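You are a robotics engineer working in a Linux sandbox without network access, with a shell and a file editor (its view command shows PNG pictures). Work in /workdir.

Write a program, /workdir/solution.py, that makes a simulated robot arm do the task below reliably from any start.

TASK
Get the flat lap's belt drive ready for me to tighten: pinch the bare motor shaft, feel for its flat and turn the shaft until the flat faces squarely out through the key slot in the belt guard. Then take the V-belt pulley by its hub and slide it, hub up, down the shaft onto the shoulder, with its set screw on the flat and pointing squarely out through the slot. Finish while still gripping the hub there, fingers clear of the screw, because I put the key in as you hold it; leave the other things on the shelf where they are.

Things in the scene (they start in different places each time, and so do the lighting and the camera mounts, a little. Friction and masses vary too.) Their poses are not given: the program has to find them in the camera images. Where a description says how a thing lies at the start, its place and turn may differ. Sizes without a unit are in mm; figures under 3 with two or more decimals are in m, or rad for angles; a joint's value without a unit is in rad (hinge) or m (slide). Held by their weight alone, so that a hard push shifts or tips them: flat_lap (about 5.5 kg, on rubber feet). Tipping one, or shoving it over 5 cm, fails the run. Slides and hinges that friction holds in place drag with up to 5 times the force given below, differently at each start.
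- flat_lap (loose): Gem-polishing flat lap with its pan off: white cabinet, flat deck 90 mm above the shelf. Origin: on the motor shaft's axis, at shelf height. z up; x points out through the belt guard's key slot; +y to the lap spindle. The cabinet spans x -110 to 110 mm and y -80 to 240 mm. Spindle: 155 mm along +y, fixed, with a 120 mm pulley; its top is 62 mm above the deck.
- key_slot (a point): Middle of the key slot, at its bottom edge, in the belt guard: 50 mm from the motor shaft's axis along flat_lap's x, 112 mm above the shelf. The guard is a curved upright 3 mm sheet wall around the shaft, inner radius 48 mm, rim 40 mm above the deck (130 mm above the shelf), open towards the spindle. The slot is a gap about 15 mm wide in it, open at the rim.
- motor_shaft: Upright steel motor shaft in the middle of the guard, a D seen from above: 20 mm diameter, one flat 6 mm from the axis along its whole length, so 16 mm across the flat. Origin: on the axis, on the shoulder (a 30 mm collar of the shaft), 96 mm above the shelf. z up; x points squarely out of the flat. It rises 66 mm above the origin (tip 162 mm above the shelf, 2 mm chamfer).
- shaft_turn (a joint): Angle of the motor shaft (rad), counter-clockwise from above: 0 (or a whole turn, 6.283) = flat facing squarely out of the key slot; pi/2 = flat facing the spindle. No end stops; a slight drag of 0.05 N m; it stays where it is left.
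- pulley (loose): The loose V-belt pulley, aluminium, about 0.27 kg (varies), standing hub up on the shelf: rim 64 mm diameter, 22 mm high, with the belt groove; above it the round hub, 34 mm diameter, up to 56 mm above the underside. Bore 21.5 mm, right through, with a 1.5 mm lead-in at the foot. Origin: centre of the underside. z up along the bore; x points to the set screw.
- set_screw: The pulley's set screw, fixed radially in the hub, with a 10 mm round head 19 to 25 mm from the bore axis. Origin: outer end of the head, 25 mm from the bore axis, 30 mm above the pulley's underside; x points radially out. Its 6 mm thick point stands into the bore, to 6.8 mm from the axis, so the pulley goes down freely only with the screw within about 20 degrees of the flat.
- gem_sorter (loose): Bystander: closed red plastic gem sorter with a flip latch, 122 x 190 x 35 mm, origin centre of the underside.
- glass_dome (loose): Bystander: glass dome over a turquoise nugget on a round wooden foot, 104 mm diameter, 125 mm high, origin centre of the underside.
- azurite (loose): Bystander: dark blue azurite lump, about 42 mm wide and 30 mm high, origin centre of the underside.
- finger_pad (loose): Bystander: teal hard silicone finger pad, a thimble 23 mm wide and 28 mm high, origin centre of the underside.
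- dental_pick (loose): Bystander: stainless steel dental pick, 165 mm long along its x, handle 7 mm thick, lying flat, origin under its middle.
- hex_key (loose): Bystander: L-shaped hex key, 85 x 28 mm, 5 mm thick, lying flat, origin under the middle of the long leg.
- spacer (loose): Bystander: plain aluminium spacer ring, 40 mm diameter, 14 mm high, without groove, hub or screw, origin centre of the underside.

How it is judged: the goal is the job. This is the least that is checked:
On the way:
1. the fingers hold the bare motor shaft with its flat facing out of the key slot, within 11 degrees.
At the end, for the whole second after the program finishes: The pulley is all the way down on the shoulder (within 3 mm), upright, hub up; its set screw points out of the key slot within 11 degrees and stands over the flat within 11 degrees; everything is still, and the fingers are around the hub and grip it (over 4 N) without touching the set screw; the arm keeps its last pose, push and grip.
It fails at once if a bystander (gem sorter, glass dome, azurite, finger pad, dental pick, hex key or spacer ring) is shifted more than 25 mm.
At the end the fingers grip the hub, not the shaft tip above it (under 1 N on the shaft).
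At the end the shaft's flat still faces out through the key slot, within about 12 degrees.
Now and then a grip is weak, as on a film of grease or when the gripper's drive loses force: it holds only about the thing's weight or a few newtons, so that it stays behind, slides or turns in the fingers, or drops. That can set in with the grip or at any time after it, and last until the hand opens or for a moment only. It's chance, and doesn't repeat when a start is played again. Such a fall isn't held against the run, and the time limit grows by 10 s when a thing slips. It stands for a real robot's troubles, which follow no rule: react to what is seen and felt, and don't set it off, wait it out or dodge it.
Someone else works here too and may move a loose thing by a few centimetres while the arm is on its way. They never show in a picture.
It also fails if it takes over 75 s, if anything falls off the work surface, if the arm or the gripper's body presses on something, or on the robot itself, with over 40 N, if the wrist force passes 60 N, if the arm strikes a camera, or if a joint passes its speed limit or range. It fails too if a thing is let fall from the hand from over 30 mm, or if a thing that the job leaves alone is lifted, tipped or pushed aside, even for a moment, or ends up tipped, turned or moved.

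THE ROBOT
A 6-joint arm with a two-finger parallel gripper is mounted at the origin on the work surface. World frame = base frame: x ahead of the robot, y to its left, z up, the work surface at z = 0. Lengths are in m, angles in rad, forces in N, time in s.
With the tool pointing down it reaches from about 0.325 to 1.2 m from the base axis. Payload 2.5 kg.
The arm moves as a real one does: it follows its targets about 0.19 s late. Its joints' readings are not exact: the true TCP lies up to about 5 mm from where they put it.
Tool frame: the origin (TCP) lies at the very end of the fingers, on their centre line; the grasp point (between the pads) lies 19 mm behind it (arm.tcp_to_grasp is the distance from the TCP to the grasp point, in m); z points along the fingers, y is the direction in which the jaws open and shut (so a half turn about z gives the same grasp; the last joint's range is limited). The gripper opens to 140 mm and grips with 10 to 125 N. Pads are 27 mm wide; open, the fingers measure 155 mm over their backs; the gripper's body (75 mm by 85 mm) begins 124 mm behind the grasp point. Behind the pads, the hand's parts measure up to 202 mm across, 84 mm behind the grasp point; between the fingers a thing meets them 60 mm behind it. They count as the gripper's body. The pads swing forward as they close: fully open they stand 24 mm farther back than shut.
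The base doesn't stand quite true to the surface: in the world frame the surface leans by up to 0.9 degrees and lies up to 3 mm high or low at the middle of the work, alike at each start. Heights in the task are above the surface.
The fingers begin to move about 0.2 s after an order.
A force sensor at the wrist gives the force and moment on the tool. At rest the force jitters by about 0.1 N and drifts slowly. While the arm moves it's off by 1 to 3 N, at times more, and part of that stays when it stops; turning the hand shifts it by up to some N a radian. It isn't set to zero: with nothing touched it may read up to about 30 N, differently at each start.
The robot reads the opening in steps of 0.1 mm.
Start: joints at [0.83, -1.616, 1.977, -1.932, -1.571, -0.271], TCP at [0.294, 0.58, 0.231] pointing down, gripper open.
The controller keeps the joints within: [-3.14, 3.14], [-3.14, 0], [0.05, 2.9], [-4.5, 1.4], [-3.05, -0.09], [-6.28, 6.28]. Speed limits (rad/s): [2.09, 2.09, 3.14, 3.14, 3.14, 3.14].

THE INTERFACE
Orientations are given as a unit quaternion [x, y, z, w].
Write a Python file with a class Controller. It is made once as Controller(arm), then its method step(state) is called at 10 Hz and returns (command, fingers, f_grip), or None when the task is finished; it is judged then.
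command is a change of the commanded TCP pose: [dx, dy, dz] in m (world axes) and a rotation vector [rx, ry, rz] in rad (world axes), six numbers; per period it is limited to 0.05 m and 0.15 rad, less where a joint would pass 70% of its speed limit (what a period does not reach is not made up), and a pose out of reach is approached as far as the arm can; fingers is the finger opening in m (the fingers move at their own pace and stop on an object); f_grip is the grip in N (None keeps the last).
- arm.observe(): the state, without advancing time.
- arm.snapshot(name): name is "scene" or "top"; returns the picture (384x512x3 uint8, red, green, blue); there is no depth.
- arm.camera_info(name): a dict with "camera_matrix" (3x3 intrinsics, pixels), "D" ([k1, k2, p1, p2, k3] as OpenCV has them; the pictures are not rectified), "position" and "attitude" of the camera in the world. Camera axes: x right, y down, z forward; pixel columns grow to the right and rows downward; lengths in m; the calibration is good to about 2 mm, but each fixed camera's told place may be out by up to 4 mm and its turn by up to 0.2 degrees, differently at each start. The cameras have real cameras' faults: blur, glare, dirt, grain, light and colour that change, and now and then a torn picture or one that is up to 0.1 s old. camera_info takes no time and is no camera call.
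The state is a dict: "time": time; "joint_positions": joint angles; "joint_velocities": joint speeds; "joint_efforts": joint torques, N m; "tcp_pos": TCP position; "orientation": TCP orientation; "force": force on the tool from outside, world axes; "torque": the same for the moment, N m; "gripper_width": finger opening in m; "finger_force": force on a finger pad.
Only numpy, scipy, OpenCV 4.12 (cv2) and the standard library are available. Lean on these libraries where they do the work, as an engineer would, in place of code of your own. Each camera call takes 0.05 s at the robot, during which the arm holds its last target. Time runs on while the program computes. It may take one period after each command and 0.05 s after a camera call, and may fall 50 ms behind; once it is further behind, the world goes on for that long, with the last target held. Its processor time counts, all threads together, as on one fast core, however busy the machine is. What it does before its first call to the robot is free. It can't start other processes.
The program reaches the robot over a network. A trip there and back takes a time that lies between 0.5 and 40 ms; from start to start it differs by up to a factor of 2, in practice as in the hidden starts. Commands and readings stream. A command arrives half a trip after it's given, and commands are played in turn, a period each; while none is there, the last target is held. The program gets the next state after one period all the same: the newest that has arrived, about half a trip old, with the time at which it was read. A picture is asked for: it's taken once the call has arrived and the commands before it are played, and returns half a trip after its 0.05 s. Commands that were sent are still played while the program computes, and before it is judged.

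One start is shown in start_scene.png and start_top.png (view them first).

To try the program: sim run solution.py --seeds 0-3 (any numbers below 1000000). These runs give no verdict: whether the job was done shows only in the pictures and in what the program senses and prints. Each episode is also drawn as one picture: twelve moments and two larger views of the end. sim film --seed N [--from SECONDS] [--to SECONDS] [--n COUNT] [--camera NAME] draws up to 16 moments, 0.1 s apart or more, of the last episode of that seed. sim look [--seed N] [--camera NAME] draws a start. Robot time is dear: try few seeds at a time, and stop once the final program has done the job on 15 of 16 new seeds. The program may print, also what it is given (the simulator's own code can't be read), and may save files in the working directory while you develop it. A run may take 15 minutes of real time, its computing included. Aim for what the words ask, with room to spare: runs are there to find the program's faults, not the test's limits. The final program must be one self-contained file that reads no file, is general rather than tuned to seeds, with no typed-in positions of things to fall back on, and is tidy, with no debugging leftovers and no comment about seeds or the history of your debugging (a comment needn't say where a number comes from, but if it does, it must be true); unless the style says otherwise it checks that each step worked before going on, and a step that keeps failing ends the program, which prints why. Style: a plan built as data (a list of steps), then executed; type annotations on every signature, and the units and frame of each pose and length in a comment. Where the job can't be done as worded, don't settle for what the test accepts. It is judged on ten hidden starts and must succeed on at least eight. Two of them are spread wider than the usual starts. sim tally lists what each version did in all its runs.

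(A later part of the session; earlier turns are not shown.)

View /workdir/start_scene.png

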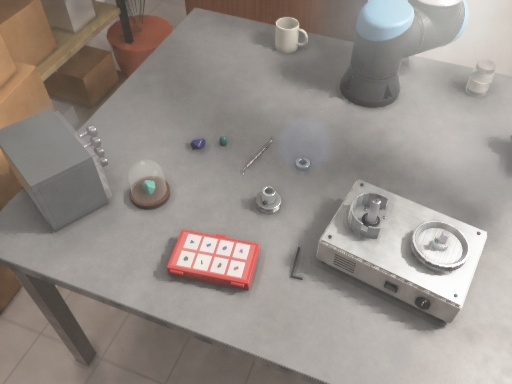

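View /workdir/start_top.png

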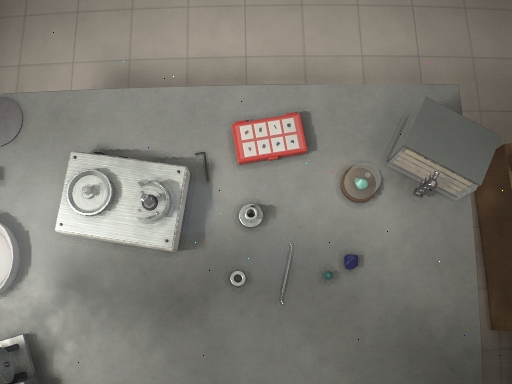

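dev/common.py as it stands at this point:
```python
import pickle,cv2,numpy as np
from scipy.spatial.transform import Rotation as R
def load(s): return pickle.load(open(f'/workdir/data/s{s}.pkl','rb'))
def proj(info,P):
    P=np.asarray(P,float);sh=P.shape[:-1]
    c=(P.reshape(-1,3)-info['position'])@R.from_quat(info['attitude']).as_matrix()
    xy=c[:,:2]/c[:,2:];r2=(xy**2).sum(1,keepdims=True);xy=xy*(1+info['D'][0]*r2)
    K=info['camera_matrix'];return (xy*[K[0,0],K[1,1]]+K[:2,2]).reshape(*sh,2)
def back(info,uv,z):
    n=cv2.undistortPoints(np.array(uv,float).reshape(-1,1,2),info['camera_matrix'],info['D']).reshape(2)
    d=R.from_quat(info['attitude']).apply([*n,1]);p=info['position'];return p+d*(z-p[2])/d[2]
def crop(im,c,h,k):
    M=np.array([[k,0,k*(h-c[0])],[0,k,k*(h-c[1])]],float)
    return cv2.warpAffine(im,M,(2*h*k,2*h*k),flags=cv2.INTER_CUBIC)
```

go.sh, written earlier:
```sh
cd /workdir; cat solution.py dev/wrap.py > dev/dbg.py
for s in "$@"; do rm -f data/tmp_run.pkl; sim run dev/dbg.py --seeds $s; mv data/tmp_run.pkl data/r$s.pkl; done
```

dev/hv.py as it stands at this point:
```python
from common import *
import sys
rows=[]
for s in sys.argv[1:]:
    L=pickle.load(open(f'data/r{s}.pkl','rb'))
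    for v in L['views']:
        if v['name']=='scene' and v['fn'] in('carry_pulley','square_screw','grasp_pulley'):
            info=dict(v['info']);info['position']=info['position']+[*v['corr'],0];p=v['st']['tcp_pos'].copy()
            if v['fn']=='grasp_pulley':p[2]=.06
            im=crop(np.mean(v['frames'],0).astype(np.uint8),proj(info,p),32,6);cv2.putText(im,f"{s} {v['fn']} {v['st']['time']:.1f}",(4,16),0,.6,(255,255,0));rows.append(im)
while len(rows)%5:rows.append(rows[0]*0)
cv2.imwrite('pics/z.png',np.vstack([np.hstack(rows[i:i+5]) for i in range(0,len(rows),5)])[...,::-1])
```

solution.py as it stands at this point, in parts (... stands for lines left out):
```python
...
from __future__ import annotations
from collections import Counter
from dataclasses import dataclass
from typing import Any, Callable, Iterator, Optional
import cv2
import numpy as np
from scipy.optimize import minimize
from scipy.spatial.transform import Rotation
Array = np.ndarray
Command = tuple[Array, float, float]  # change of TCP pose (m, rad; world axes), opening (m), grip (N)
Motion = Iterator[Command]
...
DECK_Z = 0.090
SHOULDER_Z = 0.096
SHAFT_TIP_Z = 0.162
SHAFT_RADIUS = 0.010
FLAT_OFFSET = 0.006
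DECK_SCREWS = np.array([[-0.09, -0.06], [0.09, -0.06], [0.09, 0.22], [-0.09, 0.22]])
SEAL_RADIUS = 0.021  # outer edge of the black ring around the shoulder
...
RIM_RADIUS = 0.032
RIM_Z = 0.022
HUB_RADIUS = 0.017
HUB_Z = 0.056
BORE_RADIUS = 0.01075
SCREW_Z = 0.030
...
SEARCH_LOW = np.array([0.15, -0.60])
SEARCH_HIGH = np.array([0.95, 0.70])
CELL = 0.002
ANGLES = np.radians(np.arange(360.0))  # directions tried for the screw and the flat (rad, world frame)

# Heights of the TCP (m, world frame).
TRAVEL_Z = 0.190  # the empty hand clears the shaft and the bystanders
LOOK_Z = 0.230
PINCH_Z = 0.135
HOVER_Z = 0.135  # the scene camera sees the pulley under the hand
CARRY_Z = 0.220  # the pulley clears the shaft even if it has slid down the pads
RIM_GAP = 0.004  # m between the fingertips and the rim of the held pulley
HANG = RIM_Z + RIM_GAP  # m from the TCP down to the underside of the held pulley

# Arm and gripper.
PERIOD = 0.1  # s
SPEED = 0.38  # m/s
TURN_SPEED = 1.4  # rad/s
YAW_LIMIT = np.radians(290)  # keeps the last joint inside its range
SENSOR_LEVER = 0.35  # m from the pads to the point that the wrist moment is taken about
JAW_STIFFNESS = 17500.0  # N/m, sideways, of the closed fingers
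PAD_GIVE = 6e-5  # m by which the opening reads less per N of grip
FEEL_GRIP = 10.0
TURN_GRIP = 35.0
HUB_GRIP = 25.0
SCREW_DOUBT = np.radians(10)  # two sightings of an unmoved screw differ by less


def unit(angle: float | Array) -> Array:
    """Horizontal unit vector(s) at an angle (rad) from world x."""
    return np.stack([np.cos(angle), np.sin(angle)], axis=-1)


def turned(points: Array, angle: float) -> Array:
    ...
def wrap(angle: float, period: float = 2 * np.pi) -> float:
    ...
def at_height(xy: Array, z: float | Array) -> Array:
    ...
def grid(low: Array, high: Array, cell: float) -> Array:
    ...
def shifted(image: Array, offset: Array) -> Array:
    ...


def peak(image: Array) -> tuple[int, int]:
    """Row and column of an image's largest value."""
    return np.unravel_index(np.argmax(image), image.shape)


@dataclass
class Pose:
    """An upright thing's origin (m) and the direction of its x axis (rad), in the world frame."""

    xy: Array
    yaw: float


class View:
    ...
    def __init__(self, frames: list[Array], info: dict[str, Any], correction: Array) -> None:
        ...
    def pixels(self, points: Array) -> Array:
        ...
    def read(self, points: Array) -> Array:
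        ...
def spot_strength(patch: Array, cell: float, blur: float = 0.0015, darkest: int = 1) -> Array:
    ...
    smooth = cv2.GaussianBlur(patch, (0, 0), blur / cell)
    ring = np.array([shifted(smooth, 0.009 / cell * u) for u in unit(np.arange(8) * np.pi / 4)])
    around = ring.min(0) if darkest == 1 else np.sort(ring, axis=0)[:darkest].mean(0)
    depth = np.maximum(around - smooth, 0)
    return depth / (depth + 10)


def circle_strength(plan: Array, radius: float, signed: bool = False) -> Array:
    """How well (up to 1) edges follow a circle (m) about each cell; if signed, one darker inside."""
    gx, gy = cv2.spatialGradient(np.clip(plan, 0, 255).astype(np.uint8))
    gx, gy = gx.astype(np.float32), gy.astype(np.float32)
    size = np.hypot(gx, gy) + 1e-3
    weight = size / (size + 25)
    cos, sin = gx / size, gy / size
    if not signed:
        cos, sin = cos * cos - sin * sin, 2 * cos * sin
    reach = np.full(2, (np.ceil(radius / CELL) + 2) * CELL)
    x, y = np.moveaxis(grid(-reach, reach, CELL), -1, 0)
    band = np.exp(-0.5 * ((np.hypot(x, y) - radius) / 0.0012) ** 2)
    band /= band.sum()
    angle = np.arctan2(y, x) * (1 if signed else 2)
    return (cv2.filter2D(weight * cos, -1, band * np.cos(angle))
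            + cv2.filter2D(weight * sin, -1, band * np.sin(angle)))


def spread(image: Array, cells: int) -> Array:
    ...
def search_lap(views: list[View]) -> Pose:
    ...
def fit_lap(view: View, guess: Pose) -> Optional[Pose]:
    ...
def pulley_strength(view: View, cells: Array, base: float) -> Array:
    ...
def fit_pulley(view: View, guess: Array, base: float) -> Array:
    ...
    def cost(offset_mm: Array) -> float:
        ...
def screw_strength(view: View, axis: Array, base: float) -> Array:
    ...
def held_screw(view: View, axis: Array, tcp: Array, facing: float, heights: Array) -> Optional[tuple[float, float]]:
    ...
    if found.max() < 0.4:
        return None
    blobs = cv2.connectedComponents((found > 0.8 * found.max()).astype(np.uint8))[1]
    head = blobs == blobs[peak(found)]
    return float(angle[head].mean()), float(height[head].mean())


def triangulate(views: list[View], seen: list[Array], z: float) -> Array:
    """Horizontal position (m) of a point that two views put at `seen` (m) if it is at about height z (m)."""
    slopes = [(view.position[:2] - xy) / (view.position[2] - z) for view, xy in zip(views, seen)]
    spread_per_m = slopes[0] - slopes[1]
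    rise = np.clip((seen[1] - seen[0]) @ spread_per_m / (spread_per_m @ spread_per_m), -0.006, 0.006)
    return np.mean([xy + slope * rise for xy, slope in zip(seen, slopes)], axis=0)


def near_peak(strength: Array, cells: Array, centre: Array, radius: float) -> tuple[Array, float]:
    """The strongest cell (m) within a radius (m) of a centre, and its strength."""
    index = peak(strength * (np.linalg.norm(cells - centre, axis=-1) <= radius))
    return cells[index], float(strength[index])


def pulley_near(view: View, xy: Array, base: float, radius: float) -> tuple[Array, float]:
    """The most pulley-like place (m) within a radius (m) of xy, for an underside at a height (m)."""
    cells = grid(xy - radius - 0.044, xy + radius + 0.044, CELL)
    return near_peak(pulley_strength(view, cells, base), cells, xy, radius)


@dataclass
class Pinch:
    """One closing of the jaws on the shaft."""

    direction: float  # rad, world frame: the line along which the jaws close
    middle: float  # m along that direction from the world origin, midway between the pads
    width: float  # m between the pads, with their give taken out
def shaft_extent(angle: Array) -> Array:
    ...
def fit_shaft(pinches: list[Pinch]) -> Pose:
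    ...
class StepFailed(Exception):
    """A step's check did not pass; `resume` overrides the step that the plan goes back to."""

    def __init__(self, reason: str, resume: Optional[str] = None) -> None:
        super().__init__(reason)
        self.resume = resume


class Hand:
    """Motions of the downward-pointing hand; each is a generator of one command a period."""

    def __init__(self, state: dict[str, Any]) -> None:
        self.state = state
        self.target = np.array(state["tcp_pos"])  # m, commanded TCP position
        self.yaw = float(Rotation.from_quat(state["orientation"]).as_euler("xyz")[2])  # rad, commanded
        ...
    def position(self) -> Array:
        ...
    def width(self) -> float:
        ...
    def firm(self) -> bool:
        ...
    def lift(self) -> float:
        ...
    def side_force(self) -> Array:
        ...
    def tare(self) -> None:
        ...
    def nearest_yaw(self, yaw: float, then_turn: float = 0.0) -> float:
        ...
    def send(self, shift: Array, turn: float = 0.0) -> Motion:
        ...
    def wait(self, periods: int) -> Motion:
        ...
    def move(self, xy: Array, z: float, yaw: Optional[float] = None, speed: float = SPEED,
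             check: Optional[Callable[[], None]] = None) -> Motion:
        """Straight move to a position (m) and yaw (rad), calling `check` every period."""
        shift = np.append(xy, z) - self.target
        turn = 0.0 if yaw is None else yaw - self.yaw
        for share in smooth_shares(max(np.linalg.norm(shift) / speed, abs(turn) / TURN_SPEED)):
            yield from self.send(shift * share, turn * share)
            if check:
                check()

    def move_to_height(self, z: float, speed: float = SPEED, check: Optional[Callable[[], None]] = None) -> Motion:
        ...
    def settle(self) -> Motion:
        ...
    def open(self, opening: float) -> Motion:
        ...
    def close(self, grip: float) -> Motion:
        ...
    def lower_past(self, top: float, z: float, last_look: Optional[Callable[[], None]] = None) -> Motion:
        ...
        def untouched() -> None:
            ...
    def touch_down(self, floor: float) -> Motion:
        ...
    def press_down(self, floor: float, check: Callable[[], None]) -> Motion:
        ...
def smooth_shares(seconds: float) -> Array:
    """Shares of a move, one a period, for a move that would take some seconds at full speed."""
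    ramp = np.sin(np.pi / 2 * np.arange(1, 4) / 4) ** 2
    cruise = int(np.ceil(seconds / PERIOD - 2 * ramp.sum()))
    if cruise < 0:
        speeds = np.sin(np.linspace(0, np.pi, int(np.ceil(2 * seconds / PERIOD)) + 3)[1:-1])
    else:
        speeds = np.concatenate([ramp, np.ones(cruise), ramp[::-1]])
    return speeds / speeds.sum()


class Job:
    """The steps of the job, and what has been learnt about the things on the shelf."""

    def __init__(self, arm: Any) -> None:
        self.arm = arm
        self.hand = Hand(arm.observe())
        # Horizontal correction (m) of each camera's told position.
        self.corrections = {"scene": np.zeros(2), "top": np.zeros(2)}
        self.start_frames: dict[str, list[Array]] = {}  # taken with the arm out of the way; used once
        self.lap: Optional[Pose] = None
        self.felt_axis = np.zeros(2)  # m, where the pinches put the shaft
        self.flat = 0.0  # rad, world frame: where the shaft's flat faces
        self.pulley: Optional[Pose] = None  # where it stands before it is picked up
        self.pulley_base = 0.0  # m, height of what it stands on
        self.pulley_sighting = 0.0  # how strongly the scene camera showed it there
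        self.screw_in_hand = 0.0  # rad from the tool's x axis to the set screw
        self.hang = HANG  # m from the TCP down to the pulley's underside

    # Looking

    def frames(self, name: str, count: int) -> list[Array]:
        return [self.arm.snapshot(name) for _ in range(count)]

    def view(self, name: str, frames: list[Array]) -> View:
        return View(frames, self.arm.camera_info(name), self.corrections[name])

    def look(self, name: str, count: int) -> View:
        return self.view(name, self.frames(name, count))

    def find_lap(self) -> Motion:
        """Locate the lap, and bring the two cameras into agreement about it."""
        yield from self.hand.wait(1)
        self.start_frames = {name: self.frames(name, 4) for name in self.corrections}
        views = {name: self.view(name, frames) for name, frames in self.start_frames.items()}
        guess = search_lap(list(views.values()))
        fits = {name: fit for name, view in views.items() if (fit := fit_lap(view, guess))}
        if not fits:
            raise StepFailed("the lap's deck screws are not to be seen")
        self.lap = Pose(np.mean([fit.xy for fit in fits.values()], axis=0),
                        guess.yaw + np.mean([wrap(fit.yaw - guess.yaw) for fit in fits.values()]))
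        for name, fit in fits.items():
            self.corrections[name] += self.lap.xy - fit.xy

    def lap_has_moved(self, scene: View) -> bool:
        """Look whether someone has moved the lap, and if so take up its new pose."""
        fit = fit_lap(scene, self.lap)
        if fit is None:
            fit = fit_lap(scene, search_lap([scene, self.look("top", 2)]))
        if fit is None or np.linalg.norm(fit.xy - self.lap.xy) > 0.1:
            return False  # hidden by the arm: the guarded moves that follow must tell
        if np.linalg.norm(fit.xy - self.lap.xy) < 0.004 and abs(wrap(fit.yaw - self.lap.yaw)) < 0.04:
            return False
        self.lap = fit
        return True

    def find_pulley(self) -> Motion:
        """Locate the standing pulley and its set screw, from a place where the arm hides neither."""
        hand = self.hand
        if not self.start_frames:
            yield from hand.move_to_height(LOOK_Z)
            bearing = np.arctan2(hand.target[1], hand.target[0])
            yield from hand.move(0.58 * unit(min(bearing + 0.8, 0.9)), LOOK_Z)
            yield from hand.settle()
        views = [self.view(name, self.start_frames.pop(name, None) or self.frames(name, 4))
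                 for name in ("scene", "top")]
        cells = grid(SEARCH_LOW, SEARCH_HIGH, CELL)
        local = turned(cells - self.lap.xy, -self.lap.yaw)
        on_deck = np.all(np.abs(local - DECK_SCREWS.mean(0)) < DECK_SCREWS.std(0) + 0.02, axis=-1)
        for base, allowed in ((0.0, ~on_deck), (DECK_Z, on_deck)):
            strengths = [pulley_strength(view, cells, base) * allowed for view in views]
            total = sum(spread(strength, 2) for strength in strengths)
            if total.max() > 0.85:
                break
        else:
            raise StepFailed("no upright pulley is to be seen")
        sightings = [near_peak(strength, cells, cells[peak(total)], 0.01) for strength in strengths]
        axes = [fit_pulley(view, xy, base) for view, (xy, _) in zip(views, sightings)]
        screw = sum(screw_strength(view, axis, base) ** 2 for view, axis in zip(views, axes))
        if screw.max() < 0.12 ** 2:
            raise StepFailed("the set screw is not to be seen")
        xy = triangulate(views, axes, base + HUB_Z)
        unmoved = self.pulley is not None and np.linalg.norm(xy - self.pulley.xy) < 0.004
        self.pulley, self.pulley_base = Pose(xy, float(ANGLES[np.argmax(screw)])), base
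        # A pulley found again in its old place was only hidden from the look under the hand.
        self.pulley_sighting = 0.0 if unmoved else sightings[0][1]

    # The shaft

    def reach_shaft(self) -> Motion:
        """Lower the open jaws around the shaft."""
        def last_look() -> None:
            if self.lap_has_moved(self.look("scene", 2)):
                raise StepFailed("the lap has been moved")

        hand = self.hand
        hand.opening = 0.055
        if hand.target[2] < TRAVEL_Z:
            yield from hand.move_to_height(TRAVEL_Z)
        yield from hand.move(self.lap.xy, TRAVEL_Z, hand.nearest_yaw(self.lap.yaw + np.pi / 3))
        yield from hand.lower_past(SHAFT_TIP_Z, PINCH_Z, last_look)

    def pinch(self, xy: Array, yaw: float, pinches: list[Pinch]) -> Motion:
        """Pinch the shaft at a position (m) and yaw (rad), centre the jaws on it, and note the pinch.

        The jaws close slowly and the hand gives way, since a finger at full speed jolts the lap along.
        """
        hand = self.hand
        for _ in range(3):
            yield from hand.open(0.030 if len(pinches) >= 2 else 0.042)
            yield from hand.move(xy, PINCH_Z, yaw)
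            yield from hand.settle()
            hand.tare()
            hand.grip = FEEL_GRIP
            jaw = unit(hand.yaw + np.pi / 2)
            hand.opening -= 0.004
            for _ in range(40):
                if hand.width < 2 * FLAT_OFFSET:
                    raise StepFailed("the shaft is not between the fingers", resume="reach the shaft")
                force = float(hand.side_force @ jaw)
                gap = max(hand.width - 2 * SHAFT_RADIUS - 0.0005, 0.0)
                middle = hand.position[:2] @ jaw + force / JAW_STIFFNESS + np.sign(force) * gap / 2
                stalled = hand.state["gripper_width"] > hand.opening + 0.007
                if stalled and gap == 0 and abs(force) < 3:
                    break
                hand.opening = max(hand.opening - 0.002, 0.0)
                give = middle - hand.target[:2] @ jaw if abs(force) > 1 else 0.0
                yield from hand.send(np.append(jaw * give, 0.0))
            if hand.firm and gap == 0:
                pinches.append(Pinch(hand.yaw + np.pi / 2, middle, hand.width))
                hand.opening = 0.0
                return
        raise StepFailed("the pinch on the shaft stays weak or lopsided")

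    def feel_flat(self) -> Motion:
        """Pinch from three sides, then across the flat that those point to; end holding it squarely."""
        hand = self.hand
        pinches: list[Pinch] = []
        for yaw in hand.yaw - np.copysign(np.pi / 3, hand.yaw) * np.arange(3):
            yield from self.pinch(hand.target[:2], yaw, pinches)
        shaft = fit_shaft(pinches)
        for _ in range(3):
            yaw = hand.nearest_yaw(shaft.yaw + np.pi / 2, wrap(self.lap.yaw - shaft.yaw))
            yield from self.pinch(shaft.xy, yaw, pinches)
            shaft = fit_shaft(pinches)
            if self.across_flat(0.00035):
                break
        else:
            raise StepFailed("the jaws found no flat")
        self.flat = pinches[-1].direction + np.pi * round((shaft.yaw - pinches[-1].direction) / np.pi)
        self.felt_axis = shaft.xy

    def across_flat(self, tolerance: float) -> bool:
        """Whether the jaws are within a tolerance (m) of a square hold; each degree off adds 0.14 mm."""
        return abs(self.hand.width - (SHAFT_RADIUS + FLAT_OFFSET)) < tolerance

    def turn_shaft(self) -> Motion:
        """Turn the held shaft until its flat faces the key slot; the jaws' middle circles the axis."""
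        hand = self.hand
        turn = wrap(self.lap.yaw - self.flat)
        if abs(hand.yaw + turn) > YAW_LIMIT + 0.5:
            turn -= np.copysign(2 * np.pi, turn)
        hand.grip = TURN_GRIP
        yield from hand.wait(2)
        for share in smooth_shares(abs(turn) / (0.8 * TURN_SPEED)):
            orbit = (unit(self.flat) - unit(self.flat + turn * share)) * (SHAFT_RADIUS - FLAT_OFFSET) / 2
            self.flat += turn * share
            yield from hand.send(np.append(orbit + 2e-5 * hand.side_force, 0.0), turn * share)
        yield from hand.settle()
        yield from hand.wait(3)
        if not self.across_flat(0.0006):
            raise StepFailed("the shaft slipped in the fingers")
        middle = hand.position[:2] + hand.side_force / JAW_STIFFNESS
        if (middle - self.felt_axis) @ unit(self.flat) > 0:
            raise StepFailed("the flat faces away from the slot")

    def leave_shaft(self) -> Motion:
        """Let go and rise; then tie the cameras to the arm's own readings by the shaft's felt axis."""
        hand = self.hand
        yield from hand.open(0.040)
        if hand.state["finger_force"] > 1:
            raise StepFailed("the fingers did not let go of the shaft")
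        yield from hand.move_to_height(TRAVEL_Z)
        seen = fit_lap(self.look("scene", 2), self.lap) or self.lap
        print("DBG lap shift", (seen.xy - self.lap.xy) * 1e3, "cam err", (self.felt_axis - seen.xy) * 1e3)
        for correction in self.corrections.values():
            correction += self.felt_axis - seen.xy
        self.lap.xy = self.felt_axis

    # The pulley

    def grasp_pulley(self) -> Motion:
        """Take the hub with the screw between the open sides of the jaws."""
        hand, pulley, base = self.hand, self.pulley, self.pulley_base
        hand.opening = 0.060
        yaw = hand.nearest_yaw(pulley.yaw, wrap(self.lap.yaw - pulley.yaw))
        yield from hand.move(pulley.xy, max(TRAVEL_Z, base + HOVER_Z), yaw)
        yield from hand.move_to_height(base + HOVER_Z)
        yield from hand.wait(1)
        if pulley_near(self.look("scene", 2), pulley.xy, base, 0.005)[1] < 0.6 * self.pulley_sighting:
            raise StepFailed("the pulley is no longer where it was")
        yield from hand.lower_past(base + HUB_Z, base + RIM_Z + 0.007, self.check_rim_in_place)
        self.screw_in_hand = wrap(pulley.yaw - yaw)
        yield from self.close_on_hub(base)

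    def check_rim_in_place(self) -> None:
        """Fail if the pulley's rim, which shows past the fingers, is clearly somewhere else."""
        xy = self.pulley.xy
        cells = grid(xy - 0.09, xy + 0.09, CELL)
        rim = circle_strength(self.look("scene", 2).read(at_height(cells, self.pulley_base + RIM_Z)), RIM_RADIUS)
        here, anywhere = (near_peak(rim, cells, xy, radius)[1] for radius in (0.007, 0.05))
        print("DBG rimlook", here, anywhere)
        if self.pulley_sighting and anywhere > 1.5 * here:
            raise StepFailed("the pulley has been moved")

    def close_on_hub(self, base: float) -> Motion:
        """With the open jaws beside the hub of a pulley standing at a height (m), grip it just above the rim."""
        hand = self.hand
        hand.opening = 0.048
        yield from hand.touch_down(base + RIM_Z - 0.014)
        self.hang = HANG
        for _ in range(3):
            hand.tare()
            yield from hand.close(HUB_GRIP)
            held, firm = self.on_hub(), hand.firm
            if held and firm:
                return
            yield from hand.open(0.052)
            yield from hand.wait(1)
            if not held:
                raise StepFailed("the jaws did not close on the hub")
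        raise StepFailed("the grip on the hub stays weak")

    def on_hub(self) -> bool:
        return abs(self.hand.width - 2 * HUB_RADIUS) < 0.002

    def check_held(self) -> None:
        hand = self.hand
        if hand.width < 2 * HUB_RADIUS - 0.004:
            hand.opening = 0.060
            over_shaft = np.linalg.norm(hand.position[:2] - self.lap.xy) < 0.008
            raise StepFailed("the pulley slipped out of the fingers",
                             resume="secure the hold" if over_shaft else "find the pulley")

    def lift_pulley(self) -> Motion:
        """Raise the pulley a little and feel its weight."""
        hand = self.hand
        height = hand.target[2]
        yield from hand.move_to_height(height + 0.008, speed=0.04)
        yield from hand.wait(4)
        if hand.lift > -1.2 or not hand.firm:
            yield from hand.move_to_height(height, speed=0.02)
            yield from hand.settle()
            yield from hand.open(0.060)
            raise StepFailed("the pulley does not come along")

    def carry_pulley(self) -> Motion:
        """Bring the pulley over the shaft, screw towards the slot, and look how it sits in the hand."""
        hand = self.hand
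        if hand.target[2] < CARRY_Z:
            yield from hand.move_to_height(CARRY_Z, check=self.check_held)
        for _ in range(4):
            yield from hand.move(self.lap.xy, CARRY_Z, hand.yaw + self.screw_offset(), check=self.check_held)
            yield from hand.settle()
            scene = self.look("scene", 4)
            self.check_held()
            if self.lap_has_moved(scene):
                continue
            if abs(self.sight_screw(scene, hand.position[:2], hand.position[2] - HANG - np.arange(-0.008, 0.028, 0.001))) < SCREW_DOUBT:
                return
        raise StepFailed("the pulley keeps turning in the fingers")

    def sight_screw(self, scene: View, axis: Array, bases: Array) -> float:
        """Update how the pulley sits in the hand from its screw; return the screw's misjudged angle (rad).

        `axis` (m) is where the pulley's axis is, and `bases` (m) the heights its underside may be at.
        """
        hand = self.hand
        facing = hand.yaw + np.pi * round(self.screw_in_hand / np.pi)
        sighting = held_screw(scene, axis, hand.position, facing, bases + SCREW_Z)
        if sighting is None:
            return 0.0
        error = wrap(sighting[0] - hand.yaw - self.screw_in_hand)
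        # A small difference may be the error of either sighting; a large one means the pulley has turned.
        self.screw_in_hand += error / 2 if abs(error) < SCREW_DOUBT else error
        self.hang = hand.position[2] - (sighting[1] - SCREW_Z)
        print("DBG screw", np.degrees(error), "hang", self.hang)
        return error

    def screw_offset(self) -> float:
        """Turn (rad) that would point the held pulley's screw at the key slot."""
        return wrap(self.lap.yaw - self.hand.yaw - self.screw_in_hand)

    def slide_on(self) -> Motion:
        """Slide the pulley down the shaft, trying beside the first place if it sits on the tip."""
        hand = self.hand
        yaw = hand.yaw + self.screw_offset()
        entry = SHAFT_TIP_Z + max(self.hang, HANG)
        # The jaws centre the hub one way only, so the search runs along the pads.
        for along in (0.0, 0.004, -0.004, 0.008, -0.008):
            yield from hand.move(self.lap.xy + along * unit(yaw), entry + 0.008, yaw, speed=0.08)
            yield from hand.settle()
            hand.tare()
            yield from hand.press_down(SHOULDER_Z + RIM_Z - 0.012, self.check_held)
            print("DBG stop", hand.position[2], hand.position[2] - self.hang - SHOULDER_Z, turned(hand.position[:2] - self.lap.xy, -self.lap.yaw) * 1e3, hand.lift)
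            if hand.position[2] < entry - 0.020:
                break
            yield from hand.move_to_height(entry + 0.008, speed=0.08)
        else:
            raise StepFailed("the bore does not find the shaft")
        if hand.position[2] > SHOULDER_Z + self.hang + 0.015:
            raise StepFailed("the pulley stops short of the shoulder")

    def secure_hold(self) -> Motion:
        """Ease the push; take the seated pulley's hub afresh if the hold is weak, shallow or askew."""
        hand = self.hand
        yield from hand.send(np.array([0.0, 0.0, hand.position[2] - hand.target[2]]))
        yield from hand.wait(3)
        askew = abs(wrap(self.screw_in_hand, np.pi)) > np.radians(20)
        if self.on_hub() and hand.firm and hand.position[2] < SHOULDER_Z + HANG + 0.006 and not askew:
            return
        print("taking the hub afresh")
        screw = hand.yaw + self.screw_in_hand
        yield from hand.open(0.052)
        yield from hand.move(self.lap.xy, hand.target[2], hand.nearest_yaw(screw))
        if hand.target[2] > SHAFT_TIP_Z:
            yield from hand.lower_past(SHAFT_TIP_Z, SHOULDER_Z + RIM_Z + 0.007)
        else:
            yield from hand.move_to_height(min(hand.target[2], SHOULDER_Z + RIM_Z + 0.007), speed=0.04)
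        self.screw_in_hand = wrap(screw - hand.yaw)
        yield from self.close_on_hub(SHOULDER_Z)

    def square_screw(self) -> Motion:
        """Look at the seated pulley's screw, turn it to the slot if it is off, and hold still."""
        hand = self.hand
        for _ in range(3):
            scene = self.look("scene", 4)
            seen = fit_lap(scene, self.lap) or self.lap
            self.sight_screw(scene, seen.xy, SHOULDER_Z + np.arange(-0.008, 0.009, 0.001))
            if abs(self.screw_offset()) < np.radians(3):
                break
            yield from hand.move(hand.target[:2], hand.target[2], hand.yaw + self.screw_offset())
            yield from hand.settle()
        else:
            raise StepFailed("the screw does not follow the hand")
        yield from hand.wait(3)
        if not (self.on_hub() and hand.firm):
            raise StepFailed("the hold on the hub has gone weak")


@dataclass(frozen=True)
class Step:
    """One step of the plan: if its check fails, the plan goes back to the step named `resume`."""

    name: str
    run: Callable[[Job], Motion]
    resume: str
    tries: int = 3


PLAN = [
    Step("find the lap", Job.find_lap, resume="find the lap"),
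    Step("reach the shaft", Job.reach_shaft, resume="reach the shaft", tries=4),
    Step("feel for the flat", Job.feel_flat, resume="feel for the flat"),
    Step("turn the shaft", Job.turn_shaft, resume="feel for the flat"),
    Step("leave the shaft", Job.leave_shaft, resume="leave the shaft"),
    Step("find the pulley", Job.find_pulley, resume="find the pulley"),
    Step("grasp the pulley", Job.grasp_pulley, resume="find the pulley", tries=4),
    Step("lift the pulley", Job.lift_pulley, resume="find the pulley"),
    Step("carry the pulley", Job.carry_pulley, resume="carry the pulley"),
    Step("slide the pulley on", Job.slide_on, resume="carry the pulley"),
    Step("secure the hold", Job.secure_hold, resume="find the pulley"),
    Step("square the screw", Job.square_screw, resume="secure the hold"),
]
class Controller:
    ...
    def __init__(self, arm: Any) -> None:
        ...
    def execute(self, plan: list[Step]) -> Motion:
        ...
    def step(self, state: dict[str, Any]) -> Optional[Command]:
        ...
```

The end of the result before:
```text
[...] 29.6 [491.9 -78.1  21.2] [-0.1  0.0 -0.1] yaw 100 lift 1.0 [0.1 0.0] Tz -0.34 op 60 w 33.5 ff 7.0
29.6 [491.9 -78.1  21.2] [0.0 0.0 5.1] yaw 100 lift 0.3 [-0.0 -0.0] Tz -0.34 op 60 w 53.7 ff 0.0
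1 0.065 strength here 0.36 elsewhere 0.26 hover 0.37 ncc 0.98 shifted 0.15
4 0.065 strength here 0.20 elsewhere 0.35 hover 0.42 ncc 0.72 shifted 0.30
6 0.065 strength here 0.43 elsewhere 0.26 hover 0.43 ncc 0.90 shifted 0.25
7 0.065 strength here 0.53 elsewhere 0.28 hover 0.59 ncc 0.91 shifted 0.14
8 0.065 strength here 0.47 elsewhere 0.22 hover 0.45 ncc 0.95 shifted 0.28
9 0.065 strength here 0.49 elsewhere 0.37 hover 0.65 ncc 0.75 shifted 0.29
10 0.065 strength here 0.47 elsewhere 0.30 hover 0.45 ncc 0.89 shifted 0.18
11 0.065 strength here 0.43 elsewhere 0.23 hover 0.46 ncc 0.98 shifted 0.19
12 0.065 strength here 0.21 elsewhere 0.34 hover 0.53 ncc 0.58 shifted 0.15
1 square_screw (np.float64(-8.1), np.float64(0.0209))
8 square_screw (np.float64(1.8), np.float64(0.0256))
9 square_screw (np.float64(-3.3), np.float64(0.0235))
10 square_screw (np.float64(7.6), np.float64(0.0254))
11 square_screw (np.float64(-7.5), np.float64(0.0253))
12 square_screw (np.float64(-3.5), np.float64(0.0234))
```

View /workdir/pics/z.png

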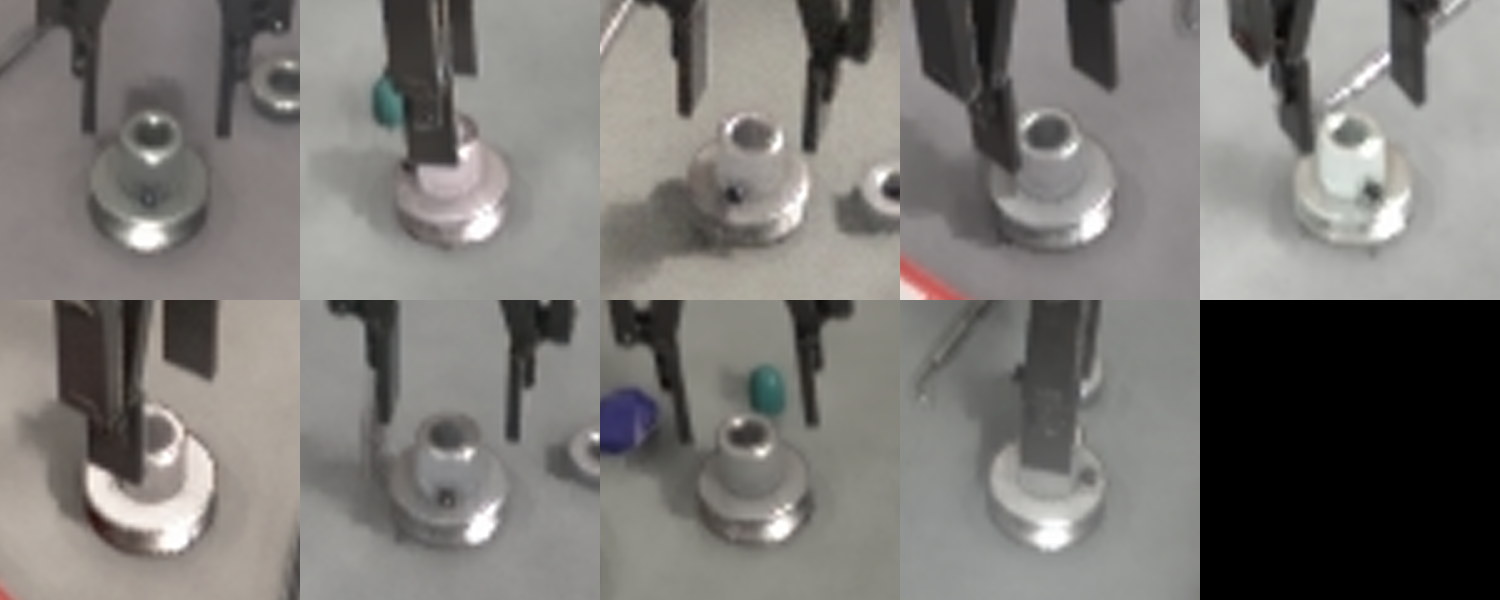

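```bash
cd /workdir; python3 - <<'E'
s=open('solution.py').read()
def rep(a,b):
    global s
    assert s.count(a)==1,(s.count(a),a)
    s=s.replace(a,b)
def between(a,b,new):
    global s
    i=s.index(a);j=s.index(b,i);s=s[:i]+new+s[j:]
between("def circle_strength","    if not signed:",'''def edges(plan: Array) -> tuple[Array, Array, Array]:
    """Strength (0 to 1) of the edge in each cell, and the cosine and sine of the way it gets brighter."""
    gx, gy = cv2.Sobel(plan, cv2.CV_32F, 1, 0), cv2.Sobel(plan, cv2.CV_32F, 0, 1)
    size = np.hypot(gx, gy) + 1e-3
    return size / (size + 25), gx / size, gy / size


def circle_strength(plan: Array, radius: float, signed: bool = False) -> Array:
    """How well (up to 1) edges follow a circle (m) about each cell; if signed, one darker inside."""
    weight, cos, sin = edges(plan)
''')
between("def pulley_near","@dataclass\nclass Pinch",'''def pulley_shift(before: View, now: View, xy: Array, base: float) -> float:
    """How far (m) the pulley at xy and a height (m) has moved between two views of one camera."""
    def edge_field(view: View, reach: float) -> Array:
        weight, cos, sin = edges(view.read(at_height(grid(xy - reach, xy + reach, CELL), base + RIM_Z)))
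        return np.dstack([weight * cos, weight * sin])

    match = cv2.matchTemplate(edge_field(now, 0.09), edge_field(before, 0.04), cv2.TM_CCORR)
    print("DBG match", np.array(peak(match)) - 25, match.max(), (match * (np.linalg.norm(grid(np.full(2,-.05),np.full(2,.05),CELL),axis=-1)>.009)).max())
    return CELL * float(np.linalg.norm(np.array(peak(match)) - np.array(match.shape) // 2))


''')
between("def triangulate","def near_peak",'''def triangulate(views: list[View], seen: list[Array], z: float) -> Array:
    """Horizontal position (m) of a point that one or two views put at `seen` (m) for a rough height z (m)."""
    slopes = np.array([(view.position[:2] - xy) / (view.position[2] - z) for view, xy in zip(views, seen)])
    parallax = slopes[0] - slopes[-1]
    rise = np.clip((seen[-1] - seen[0]) @ parallax / (parallax @ parallax + 1e-9), -0.006, 0.006)
    return np.mean(seen + slopes * rise, axis=0)


''')
rep("        self.pulley_sighting = 0.0  # how strongly the scene camera showed it there\n","        self.pulley_view: Optional[View] = None  # the scene view to compare with before it is gripped\n")
between("        sightings = [near_peak","    # The shaft",'''        sightings = [(view, *near_peak(strength, cells, cells[peak(total)], 0.01))
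                     for view, strength in zip(views, strengths)]
        clear = [view for view, _, strength in sightings if strength > 0.3]
        axes = [fit_pulley(view, xy, base) for view, xy, _ in sightings if view in clear]
        screw = sum(screw_strength(view, axis, base) ** 2 for view, axis in zip(clear, axes))
        if screw.max() < 0.12 ** 2:
            raise StepFailed("the set screw is not to be seen")
        xy = triangulate(clear, axes, base + HUB_Z)
        # If it is found again in its old place, the look past the fingers is not to be trusted.
        unmoved = self.pulley is not None and np.linalg.norm(xy - self.pulley.xy) < 0.003
        self.pulley_view = None if unmoved else views[0]
        self.pulley, self.pulley_base = Pose(xy, float(ANGLES[np.argmax(screw)])), base

''')
between("    def grasp_pulley","    def close_on_hub",'''    def reach_pulley(self) -> Motion:
        """Lower the open jaws beside the hub, with the screw at one of their open sides."""
        def last_look() -> None:
            if self.pulley_view and pulley_shift(self.pulley_view, self.look("scene", 2), pulley.xy, base) > 0.005:
                raise StepFailed("the pulley has been moved")

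        hand, pulley, base = self.hand, self.pulley, self.pulley_base
        hand.opening = 0.060
        yaw = hand.nearest_yaw(pulley.yaw, wrap(self.lap.yaw - pulley.yaw))
        yield from hand.move(pulley.xy, TRAVEL_Z, yaw)
        yield from hand.lower_past(base + HUB_Z, base + RIM_Z + 0.007, last_look)
        self.screw_in_hand = wrap(pulley.yaw - yaw)

    def grip_hub(self) -> Motion:
        yield from self.close_on_hub(self.pulley_base)
        self.pickup = Pose(self.hand.target[:2], self.hand.yaw)

''')
rep("HOVER_Z = 0.135  # the scene camera sees the pulley under the hand\n","")
rep("        self.screw_in_hand = 0.0  #","        self.pickup: Optional[Pose] = None  # the hand's place and yaw when it gripped the standing pulley\n        self.screw_in_hand = 0.0  #")
between("    def check_held","    def sight_screw",'''    def over_shaft(self) -> bool:
        return np.linalg.norm(self.hand.position[:2] - self.lap.xy) < 0.010

    def check_held(self) -> None:
        """Fail if the jaws have lost the hub; a pulley lost over the shaft may have slid down it."""
        if self.hand.width < 2 * HUB_RADIUS - 0.004:
            self.hand.opening = 0.060
            raise StepFailed("the pulley slipped out of the fingers",
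                             resume="secure the hold" if self.over_shaft() else "find the pulley")

    def check_carried(self) -> None:
        """As check_held; a grip that weakens short of the shaft also ends the carry."""
        self.check_held()
        if not self.hand.firm and np.linalg.norm(self.hand.target[:2] - self.lap.xy) > 0.03:
            self.hand.grip = RESCUE_GRIP
            raise GripWeakened()

    def put_back(self) -> Motion:
        """Stand the pulley where it came from, however far it has slid down the pads, and let go."""
        hand = self.hand
        yield from hand.move(self.pickup.xy, hand.target[2], check=self.check_held)
        yield from hand.move_to_height(min(hand.target[2], self.pulley_base + HUB_Z), check=self.check_held)
        yield from hand.settle()
        hand.tare()
        yield from hand.press_down(self.pulley_base + RIM_Z - 0.012, self.check_held)
        yield from hand.open(0.052)
        yield from hand.move_to_height(hand.position[2] + 0.002)

    def lift_pulley(self) -> Motion:
        """Raise the pulley a little and feel its weight."""
        hand = self.hand
        yield from hand.move_to_height(hand.target[2] + 0.008, speed=0.04)
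        yield from hand.wait(4)
        if hand.lift > -1.2 or not hand.firm:
            yield from self.put_back()
            raise StepFailed("the pulley does not come along")

    def carry_pulley(self) -> Motion:
        """Bring the pulley over the shaft, screw towards the slot, and look how it sits in the hand."""
        hand = self.hand
        for _ in range(4):
            try:
                if hand.target[2] < CARRY_Z - 0.001:
                    yield from hand.move_to_height(CARRY_Z, check=self.check_carried)
                yield from hand.move(self.lap.xy, CARRY_Z, hand.yaw + self.screw_offset(), check=self.check_carried)
            except GripWeakened:
                yield from self.put_back()
                raise StepFailed("the grip went weak on the way", resume="grip the hub") from None
            yield from hand.settle()
            scene = self.look("scene", 3)
            self.check_held()
            if self.lap_has_moved(scene):
                continue
            bases = hand.position[2] - HANG - np.arange(-0.012, 0.028, 0.001)
            if abs(self.sight_screw(scene, hand.position[:2], bases)) < SCREW_DOUBT:
                return
        raise StepFailed("the pulley keeps turning in the fingers")

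''')
rep("self.pickup = Pose(self.hand.target[:2], self.hand.yaw)","self.pickup = self.hand.target[:2]")
rep("self.pickup: Optional[Pose] = None  # the hand's place and yaw when it gripped the standing pulley","self.pickup = np.zeros(2)  # m, where the hand gripped the standing pulley")
rep("self.pickup.xy","self.pickup")
rep('''class Hand:''','''class GripWeakened(Exception):
    """The pads have lost their force while carrying."""


class Hand:''')
rep("HUB_GRIP = 25.0\n","HUB_GRIP = 25.0\nRESCUE_GRIP = 60.0\n")
rep("SCREW_DOUBT = np.radians(10)","SCREW_DOUBT = np.radians(12)")
rep("error / 2 if abs","0.7 * error if abs")
rep("< np.radians(3):","< np.radians(2.5):")
rep('''            raise StepFailed("the screw does not follow the hand")''','''            yield from hand.open(0.052)
            raise StepFailed("the screw does not follow the hand")''')
rep('''        for share in smooth_shares(max(np.linalg.norm(shift) / speed, abs(turn) / TURN_SPEED)):
''','''        # The last joint makes the turn and also undoes the swing of the base.
        swing = np.linalg.norm(shift[:2]) / np.linalg.norm(self.target[:2] + shift[:2] / 2)
        seconds = max(np.linalg.norm(shift) / speed, abs(turn) / TURN_SPEED, (abs(turn) + swing) / WRIST_SPEED)
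        for share in smooth_shares(seconds):
''')
rep("TURN_SPEED = 1.4  # rad/s\n","TURN_SPEED = 1.4  # rad/s\nWRIST_SPEED = 2.0  # rad/s; beyond 2.2 the controller cuts commands short\n")
rep('''        yield from hand.wait(3)
        if not self.across_flat(0.0006):''','''        yield from hand.wait(3)
        if not hand.firm:
            yield from self.pinch(hand.target[:2], hand.yaw, [])
        if not self.across_flat(0.0006):''')
between('    Step("grasp the pulley"','    Step("carry','''    Step("reach the pulley", Job.reach_pulley, resume="find the pulley"),
    Step("grip the hub", Job.grip_hub, resume="find the pulley"),
    Step("lift the pulley", Job.lift_pulley, resume="grip the hub"),
''')
open('solution.py','w').write(s)
E
cat > dev/off.py <<'E'
from common import *
import sys;sys.path.insert(0,'/workdir')
import solution as S
from solution import *
class Arm:
    def __init__(s,d):s.d=d;s.i=0
    def observe(s):return s.d['st']
    def snapshot(s,n):s.i+=1;return s.d[n][s.i%5]
    def camera_info(s,n):return s.d[n+'_info']
for s in range(48):
    j=Job(Arm(load(s)));list(j.find_lap());V=[j.view(n,j.start_frames[n]) for n in('scene','top')];list(j.find_pulley())
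    cells=grid(SEARCH_LOW,SEARCH_HIGH,CELL);local=turned(cells-j.lap.xy,-j.lap.yaw);od=np.all(np.abs(local-DECK_SCREWS.mean(0))<DECK_SCREWS.std(0)+.02,axis=-1)
    T=sum(spread(pulley_strength(v,cells,0)*~od,2) for v in V);D=sum(spread(pulley_strength(v,cells,.09)*od,2) for v in V);d=np.linalg.norm(cells-j.pulley.xy,axis=-1)
    print(s,'%.2f %.2f deck %.2f'%(T.max(),T[d>.03].max(),D.max()),end=' | ')
E
python3 dev/off.py; sed -i 's/^TRUTH=True/TRUTH=False/' dev/wrap.py; sed -i "s/'grasp_pulley'/'last_look'/g" dev/hv.py;  bash dev/go.sh 12 13 14 15 16 17 | grep -v "drawn\|1 run"
```

```text
0 1.49 0.61 deck 0.69 | 1 1.21 0.63 deck 0.73 | 2 1.30 0.63 deck 0.64 | 3 1.37 0.67 deck 0.65 | 4 1.37 0.65 deck 0.62 | 5 1.28 0.62 deck 0.61 | 6 1.29 0.61 deck 0.68 | 7 1.45 0.61 deck 0.64 | 8 1.26 0.60 deck 0.62 | 9 1.36 0.66 deck 0.65 | 10 1.29 0.63 deck 0.62 | 11 1.20 0.64 deck 0.41 | 12 1.36 0.64 deck 0.65 | 13 1.34 0.58 deck 0.67 | 14 1.23 0.66 deck 0.72 | 15 1.25 0.66 deck 0.70 | 16 1.08 0.62 deck 0.59 | 17 1.42 0.61 deck 0.65 | 18 1.30 0.68 deck 0.48 | 19 1.40 0.72 deck 0.67 | 20 1.30 0.66 deck 0.69 | 21 1.39 0.64 deck 0.65 | 22 1.31 0.63 deck 0.56 | 23 1.45 0.62 deck 0.75 | 24 1.46 0.64 deck 0.74 | 25 1.29 0.65 deck 0.64 | 26 1.27 0.61 deck 0.67 | 27 1.50 0.72 deck 0.65 | 28 1.52 0.59 deck 0.61 | 29 1.31 0.55 deck 0.56 | 30 1.33 0.63 deck 0.60 | 31 1.33 0.64 deck 0.71 | 32 1.42 0.58 deck 0.65 | 33 1.50 0.68 deck 0.77 | 34 1.36 0.65 deck 0.64 | 35 1.43 0.65 deck 0.71 | 36 1.45 0.61 deck 0.60 | 37 1.28 0.64 deck 0.64 | 38 1.33 0.62 deck 0.57 | 39 1.39 0.76 deck 0.70 | 40 1.32 0.64 deck 0.61 | 41 1.45 0.58 deck 0.71 | 42 1.32 0.63 deck 0.74 | 43 1.50 0.62 deck 0.63 | 44 1.26 0.57 deck 0.67 | 45 1.45 0.62 deck 0.59 | 46 1.39 0.63 deck 0.63 | 47 1.19 0.60 deck 0.69 | seed 12: ran (45.08 s, 0.42 s of it while the program computed)
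  peaks (forces smoothed over 0.04 s; joint_speed as a share of its limit): {'wrist_N': 21.84, 'joint_speed': 0.53}
  printed:
      0.0 s: find the lap
      0.1 s: reach the shaft
      5.7 s: feel for the flat
    DBG pinch [(137, 19.81, 0.04), (77, 17.47, 1.1), (17, 19.62, 0.07)] flat 243 axis-vis [-0.6 -3.9] lapyaw -13.3
    DBG pinch [(137, 19.81, 0.07), (77, 17.47, 1.18), (17, 19.62, 0.12), (63, 16.05, 1.85)] flat 244 axis-vis [-0.6 -4. ] lapyaw -13.3
     16.0 s: turn the shaft
     19.0 s: leave the shaft
    DBG lap shift [ 0.05746479 -0.29457042] cam err [-0.64483964 -3.72844076]
     19.7 s: find the pulley
     19.7 s: reach the pulley
    DBG match [0 0] 402.4417 126.81136
     24.7 s: grip the hub
    DBG rim 0.01710904680054456
     27.2 s: lift the pulley
     28.1 s: carry the pulley
    DBG spot 0.8414048
    DBG screw -0.004761904761903254 hang 0.020161904761904825
     31.3 s: slide the pulley on
    DBG stop 0.11850475284751436 0.002342848085609528 [1.54535768 0.72655188] 8.933138335009819
     42.0 s: secure the hold
     42.4 s: square the screw
    DBG spot 0.8019883
    DBG screw -4.3576422764227685 hang 0.02314338271084003
    DBG spot 0.8268041
    DBG screw 0.011626852062906088 hang 0.02243903799892588
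     43.8 s: truth
    DBG end t 43.8 z 0.1187 w 0.0341 ff 25.2 lift 3.9
    done: holding the seated pulley, ready for the key
seed 13: ran (45.33 s, 0.59 s of it while the program computed)
  peaks (forces smoothed over 0.04 s; joint_speed as a share of its limit): {'wrist_N': 19.16, 'joint_speed': 0.54}; upsets: ['flat_lap was moved 32 mm at 2.1 s']
  printed:
      0.0 s: find the lap
      0.1 s: reach the shaft
    could not reach the shaft: the lap has been moved
      3.0 s: reach the shaft
      7.1 s: feel for the flat
    DBG pinch [(141, 19.91, -0.03), (81, 18.36, -0.66), (21, 19.27, -0.22)] flat 58 axis-vis [ 1.2 -4. ] lapyaw -9.5
    DBG pinch [(141, 19.91, 0.01), (81, 18.36, -0.66), (21, 19.27, -0.25), (58, 16.08, -1.81)] flat 56 axis-vis [ 1.3 -4.1] lapyaw -9.5
     17.4 s: turn the shaft
     19.8 s: leave the shaft
    DBG lap shift [-0.01889542  0.03939336] cam err [ 1.31013374 -4.10254671]
     20.5 s: find the pulley
     20.5 s: reach the pulley
    DBG match [0 0] 463.22418 177.73323
     25.5 s: grip the hub
    DBG rim 0.01696301482795441
     28.0 s: lift the pulley
     28.9 s: carry the pulley
    DBG spot 0.83676887
    DBG screw -5.702830188679278 hang 0.0240047169811321
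     32.4 s: slide the pulley on
    DBG stop 0.11860281616155643 -0.0014019008195756688 [0.40327325 0.27412709] 8.386272048894828
     43.1 s: secure the hold
     43.5 s: square the screw
    DBG spot 0.84114176
    DBG screw -2.1671097770154484 hang 0.02482814577407147
     44.0 s: truth
    DBG end t 44.0 z 0.1188 w 0.0341 ff 24.9 lift 3.6
    done: holding the seated pulley, ready for the key
seed 14: ran (46.56 s, 0.42 s of it while the program computed)
  peaks (forces smoothed over 0.04 s; joint_speed as a share of its limit): {'wrist_N': 17.6, 'joint_speed': 0.41}
  printed:
      0.0 s: find the lap
      0.1 s: reach the shaft
      5.6 s: feel for the flat
    DBG pinch [(165, 19.79, -0.0), (105, 19.77, 0.0), (45, 16.71, 1.55)] flat 218 axis-vis [ 4.5 -6. ] lapyaw 14.6
    DBG pinch [(165, 19.79, 0.01), (105, 19.77, -0.0), (45, 16.71, 1.53), (38, 17.36, 1.23)] flat 231 axis-vis [ 4.5 -6. ] lapyaw 14.6
    DBG pinch [(165, 19.79, -0.02), (105, 19.77, 0.03), (45, 16.71, 1.6), (38, 17.36, 1.3), (51, 16.07, 1.88)] flat 230 axis-vis [ 4.5 -6. ] lapyaw 14.6
     17.4 s: turn the shaft
     21.0 s: leave the shaft
    DBG lap shift [ 0.01694961 -0.09179399] cam err [ 4.48091068 -5.93108508]
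     21.7 s: find the pulley
     21.7 s: reach the pulley
    DBG match [0 0] 609.6356 175.61093
     26.9 s: grip the hub
    DBG rim 0.01689666347960659
     29.4 s: lift the pulley
     30.3 s: carry the pulley
    DBG spot 0.8148411
    DBG screw -6.777777777777778 hang 0.01785620915032682
     33.1 s: slide the pulley on
    DBG stop 0.11853986577180395 0.004683656621477128 [3.26899311 0.0240198 ] 7.815901640157104
     44.3 s: secure the hold
     44.7 s: square the screw
    DBG spot 0.8274542
    DBG screw 0.30368615060557597 hang 0.02121207394895458
     45.2 s: truth
    DBG end t 45.2 z 0.1187 w 0.0341 ff 25.2 lift 3.0
    done: holding the seated pulley, ready for the key
seed 15: ran (44.44 s, 0.4 s of it while the program computed)
  peaks (forces smoothed over 0.04 s; joint_speed as a share of its limit): {'wrist_N': 24.84, 'joint_speed': 0.5}
  printed:
      0.0 s: find the lap
      0.1 s: reach the shaft
      5.7 s: feel for the flat
    DBG pinch [(132, 19.65, -0.01), (72, 19.86, 0.0), (12, 17.13, 1.3)] flat 181 axis-vis [ 2.9 -4.9] lapyaw -18.2
    DBG pinch [(132, 19.65, -0.2), (72, 19.86, 0.11), (12, 17.13, 1.61), (1, 16.02, 1.53)] flat 182 axis-vis [ 2.6 -4.9] lapyaw -18.2
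     15.5 s: turn the shaft
     19.4 s: leave the shaft
    DBG lap shift [-1.03181967 -0.15088271] cam err [ 3.641366   -4.75150448]
     20.1 s: find the pulley
     20.1 s: reach the pulley
    DBG match [0 0] 383.1156 186.23889
     25.4 s: grip the hub
    DBG rim 0.016373190039362117
     28.0 s: lift the pulley
     28.9 s: carry the pulley
    DBG spot 0.80978274
    DBG screw 0.1881188118811885 hang 0.026118811881188114
     31.6 s: slide the pulley on
    DBG stop 0.11820064732641598 -0.003918164554772133 [-1.22871915 -0.4578904 ] 8.14225222478245
     42.2 s: secure the hold
     42.6 s: square the screw
    DBG spot 0.7873481
    DBG screw 1.1950495049504766 hang 0.02298104197383158
     43.1 s: truth
    DBG end t 43.1 z 0.1183 w 0.0341 ff 24.9 lift 3.3
    done: holding the seated pulley, ready for the key
seed 16: ran (45.53 s, 0.57 s of it while the program computed)
  peaks (forces smoothed over 0.04 s; joint_speed as a share of its limit): {'wrist_N': 23.58, 'joint_speed': 0.41}; upsets: ['flat_lap was moved 20 mm at 2.3 s']
  printed:
      0.0 s: find the lap
      0.1 s: reach the shaft
    could not reach the shaft: the lap has been moved
      3.3 s: reach the shaft
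      7.4 s: feel for the flat
    DBG pinch [(144, 19.81, 0.0), (84, 19.79, -0.0), (24, 16.09, 1.87)] flat 206 axis-vis [ 1.  -2.9] lapyaw -6.0
    DBG pinch [(144, 19.81, -0.06), (84, 19.79, 0.06), (24, 16.09, 2.0), (26, 16.06, 1.81)] flat 205 axis-vis [ 0.8 -3. ] lapyaw -6.0
     17.1 s: turn the shaft
     20.8 s: leave the shaft
    DBG lap shift [-0.11266256 -0.11216027] cam err [ 0.95805983 -2.86152768]
     21.5 s: find the pulley
     21.5 s: reach the pulley
    DBG match [0 0] 503.57764 142.93149
     26.5 s: grip the hub
    DBG rim 0.0164366684657553
     29.1 s: lift the pulley
     30.0 s: carry the pulley
    DBG spot 0.72476226
    DBG screw -2.281437125748515 hang 0.030532934131736494
     33.0 s: slide the pulley on
    DBG stop 0.12250894994147873 -0.004023984190257762 [-2.1219674  -0.17305234] 8.184960610627613
     43.3 s: secure the hold
     43.7 s: square the screw
    DBG spot 0.6464383
    DBG screw 0.43348397544533807 hang 0.027660390552559644
     44.2 s: truth
    DBG end t 44.2 z 0.1227 w 0.034 ff 28.8 lift 3.9
    done: holding the seated pulley, ready for the key
seed 17: ran (44.03 s, 0.41 s of it while the program computed)
  peaks (forces smoothed over 0.04 s; joint_speed as a share of its limit): {'wrist_N': 16.98, 'joint_speed': 0.52}
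  printed:
      0.0 s: find the lap
      0.1 s: reach the shaft
      5.8 s: feel for the flat
    DBG pinch [(145, 19.65, -0.04), (85, 17.34, -1.21), (25, 19.86, -0.01)] flat 97 axis-vis [ 2.6 -5.1] lapyaw -5.2
    DBG pinch [(145, 19.65, -0.06), (85, 17.34, -1.22), (25, 19.86, -0.01), (97, 15.93, -1.86)] flat 98 axis-vis [ 2.6 -5.1] lapyaw -5.2
     16.5 s: turn the shaft
     19.4 s: leave the shaft
    DBG lap shift [-0.09399767 -0.0620056 ] cam err [ 2.69978339 -5.04777673]
     20.1 s: find the pulley
     20.1 s: reach the pulley
    DBG match [0 0] 573.563 150.63599
     25.0 s: grip the hub
    DBG rim 0.016875492536303886
     27.5 s: lift the pulley
     28.4 s: carry the pulley
    DBG spot 0.85649276
    DBG screw 2.497652582159671 hang 0.022422535211267636
     30.9 s: slide the pulley on
    DBG stop 0.11840985569733121 -1.2679513936422748e-05 [1.30839872 0.16973345] 7.894099910962521
     41.8 s: secure the hold
     42.2 s: square the screw
    DBG spot 0.7234745
    DBG screw 0.6325955734405926 hang 0.02413589212512858
     42.7 s: truth
    DBG end t 42.7 z 0.1185 w 0.0341 ff 25.0 lift 3.2
    done: holding the seated pulley, ready for the key
```

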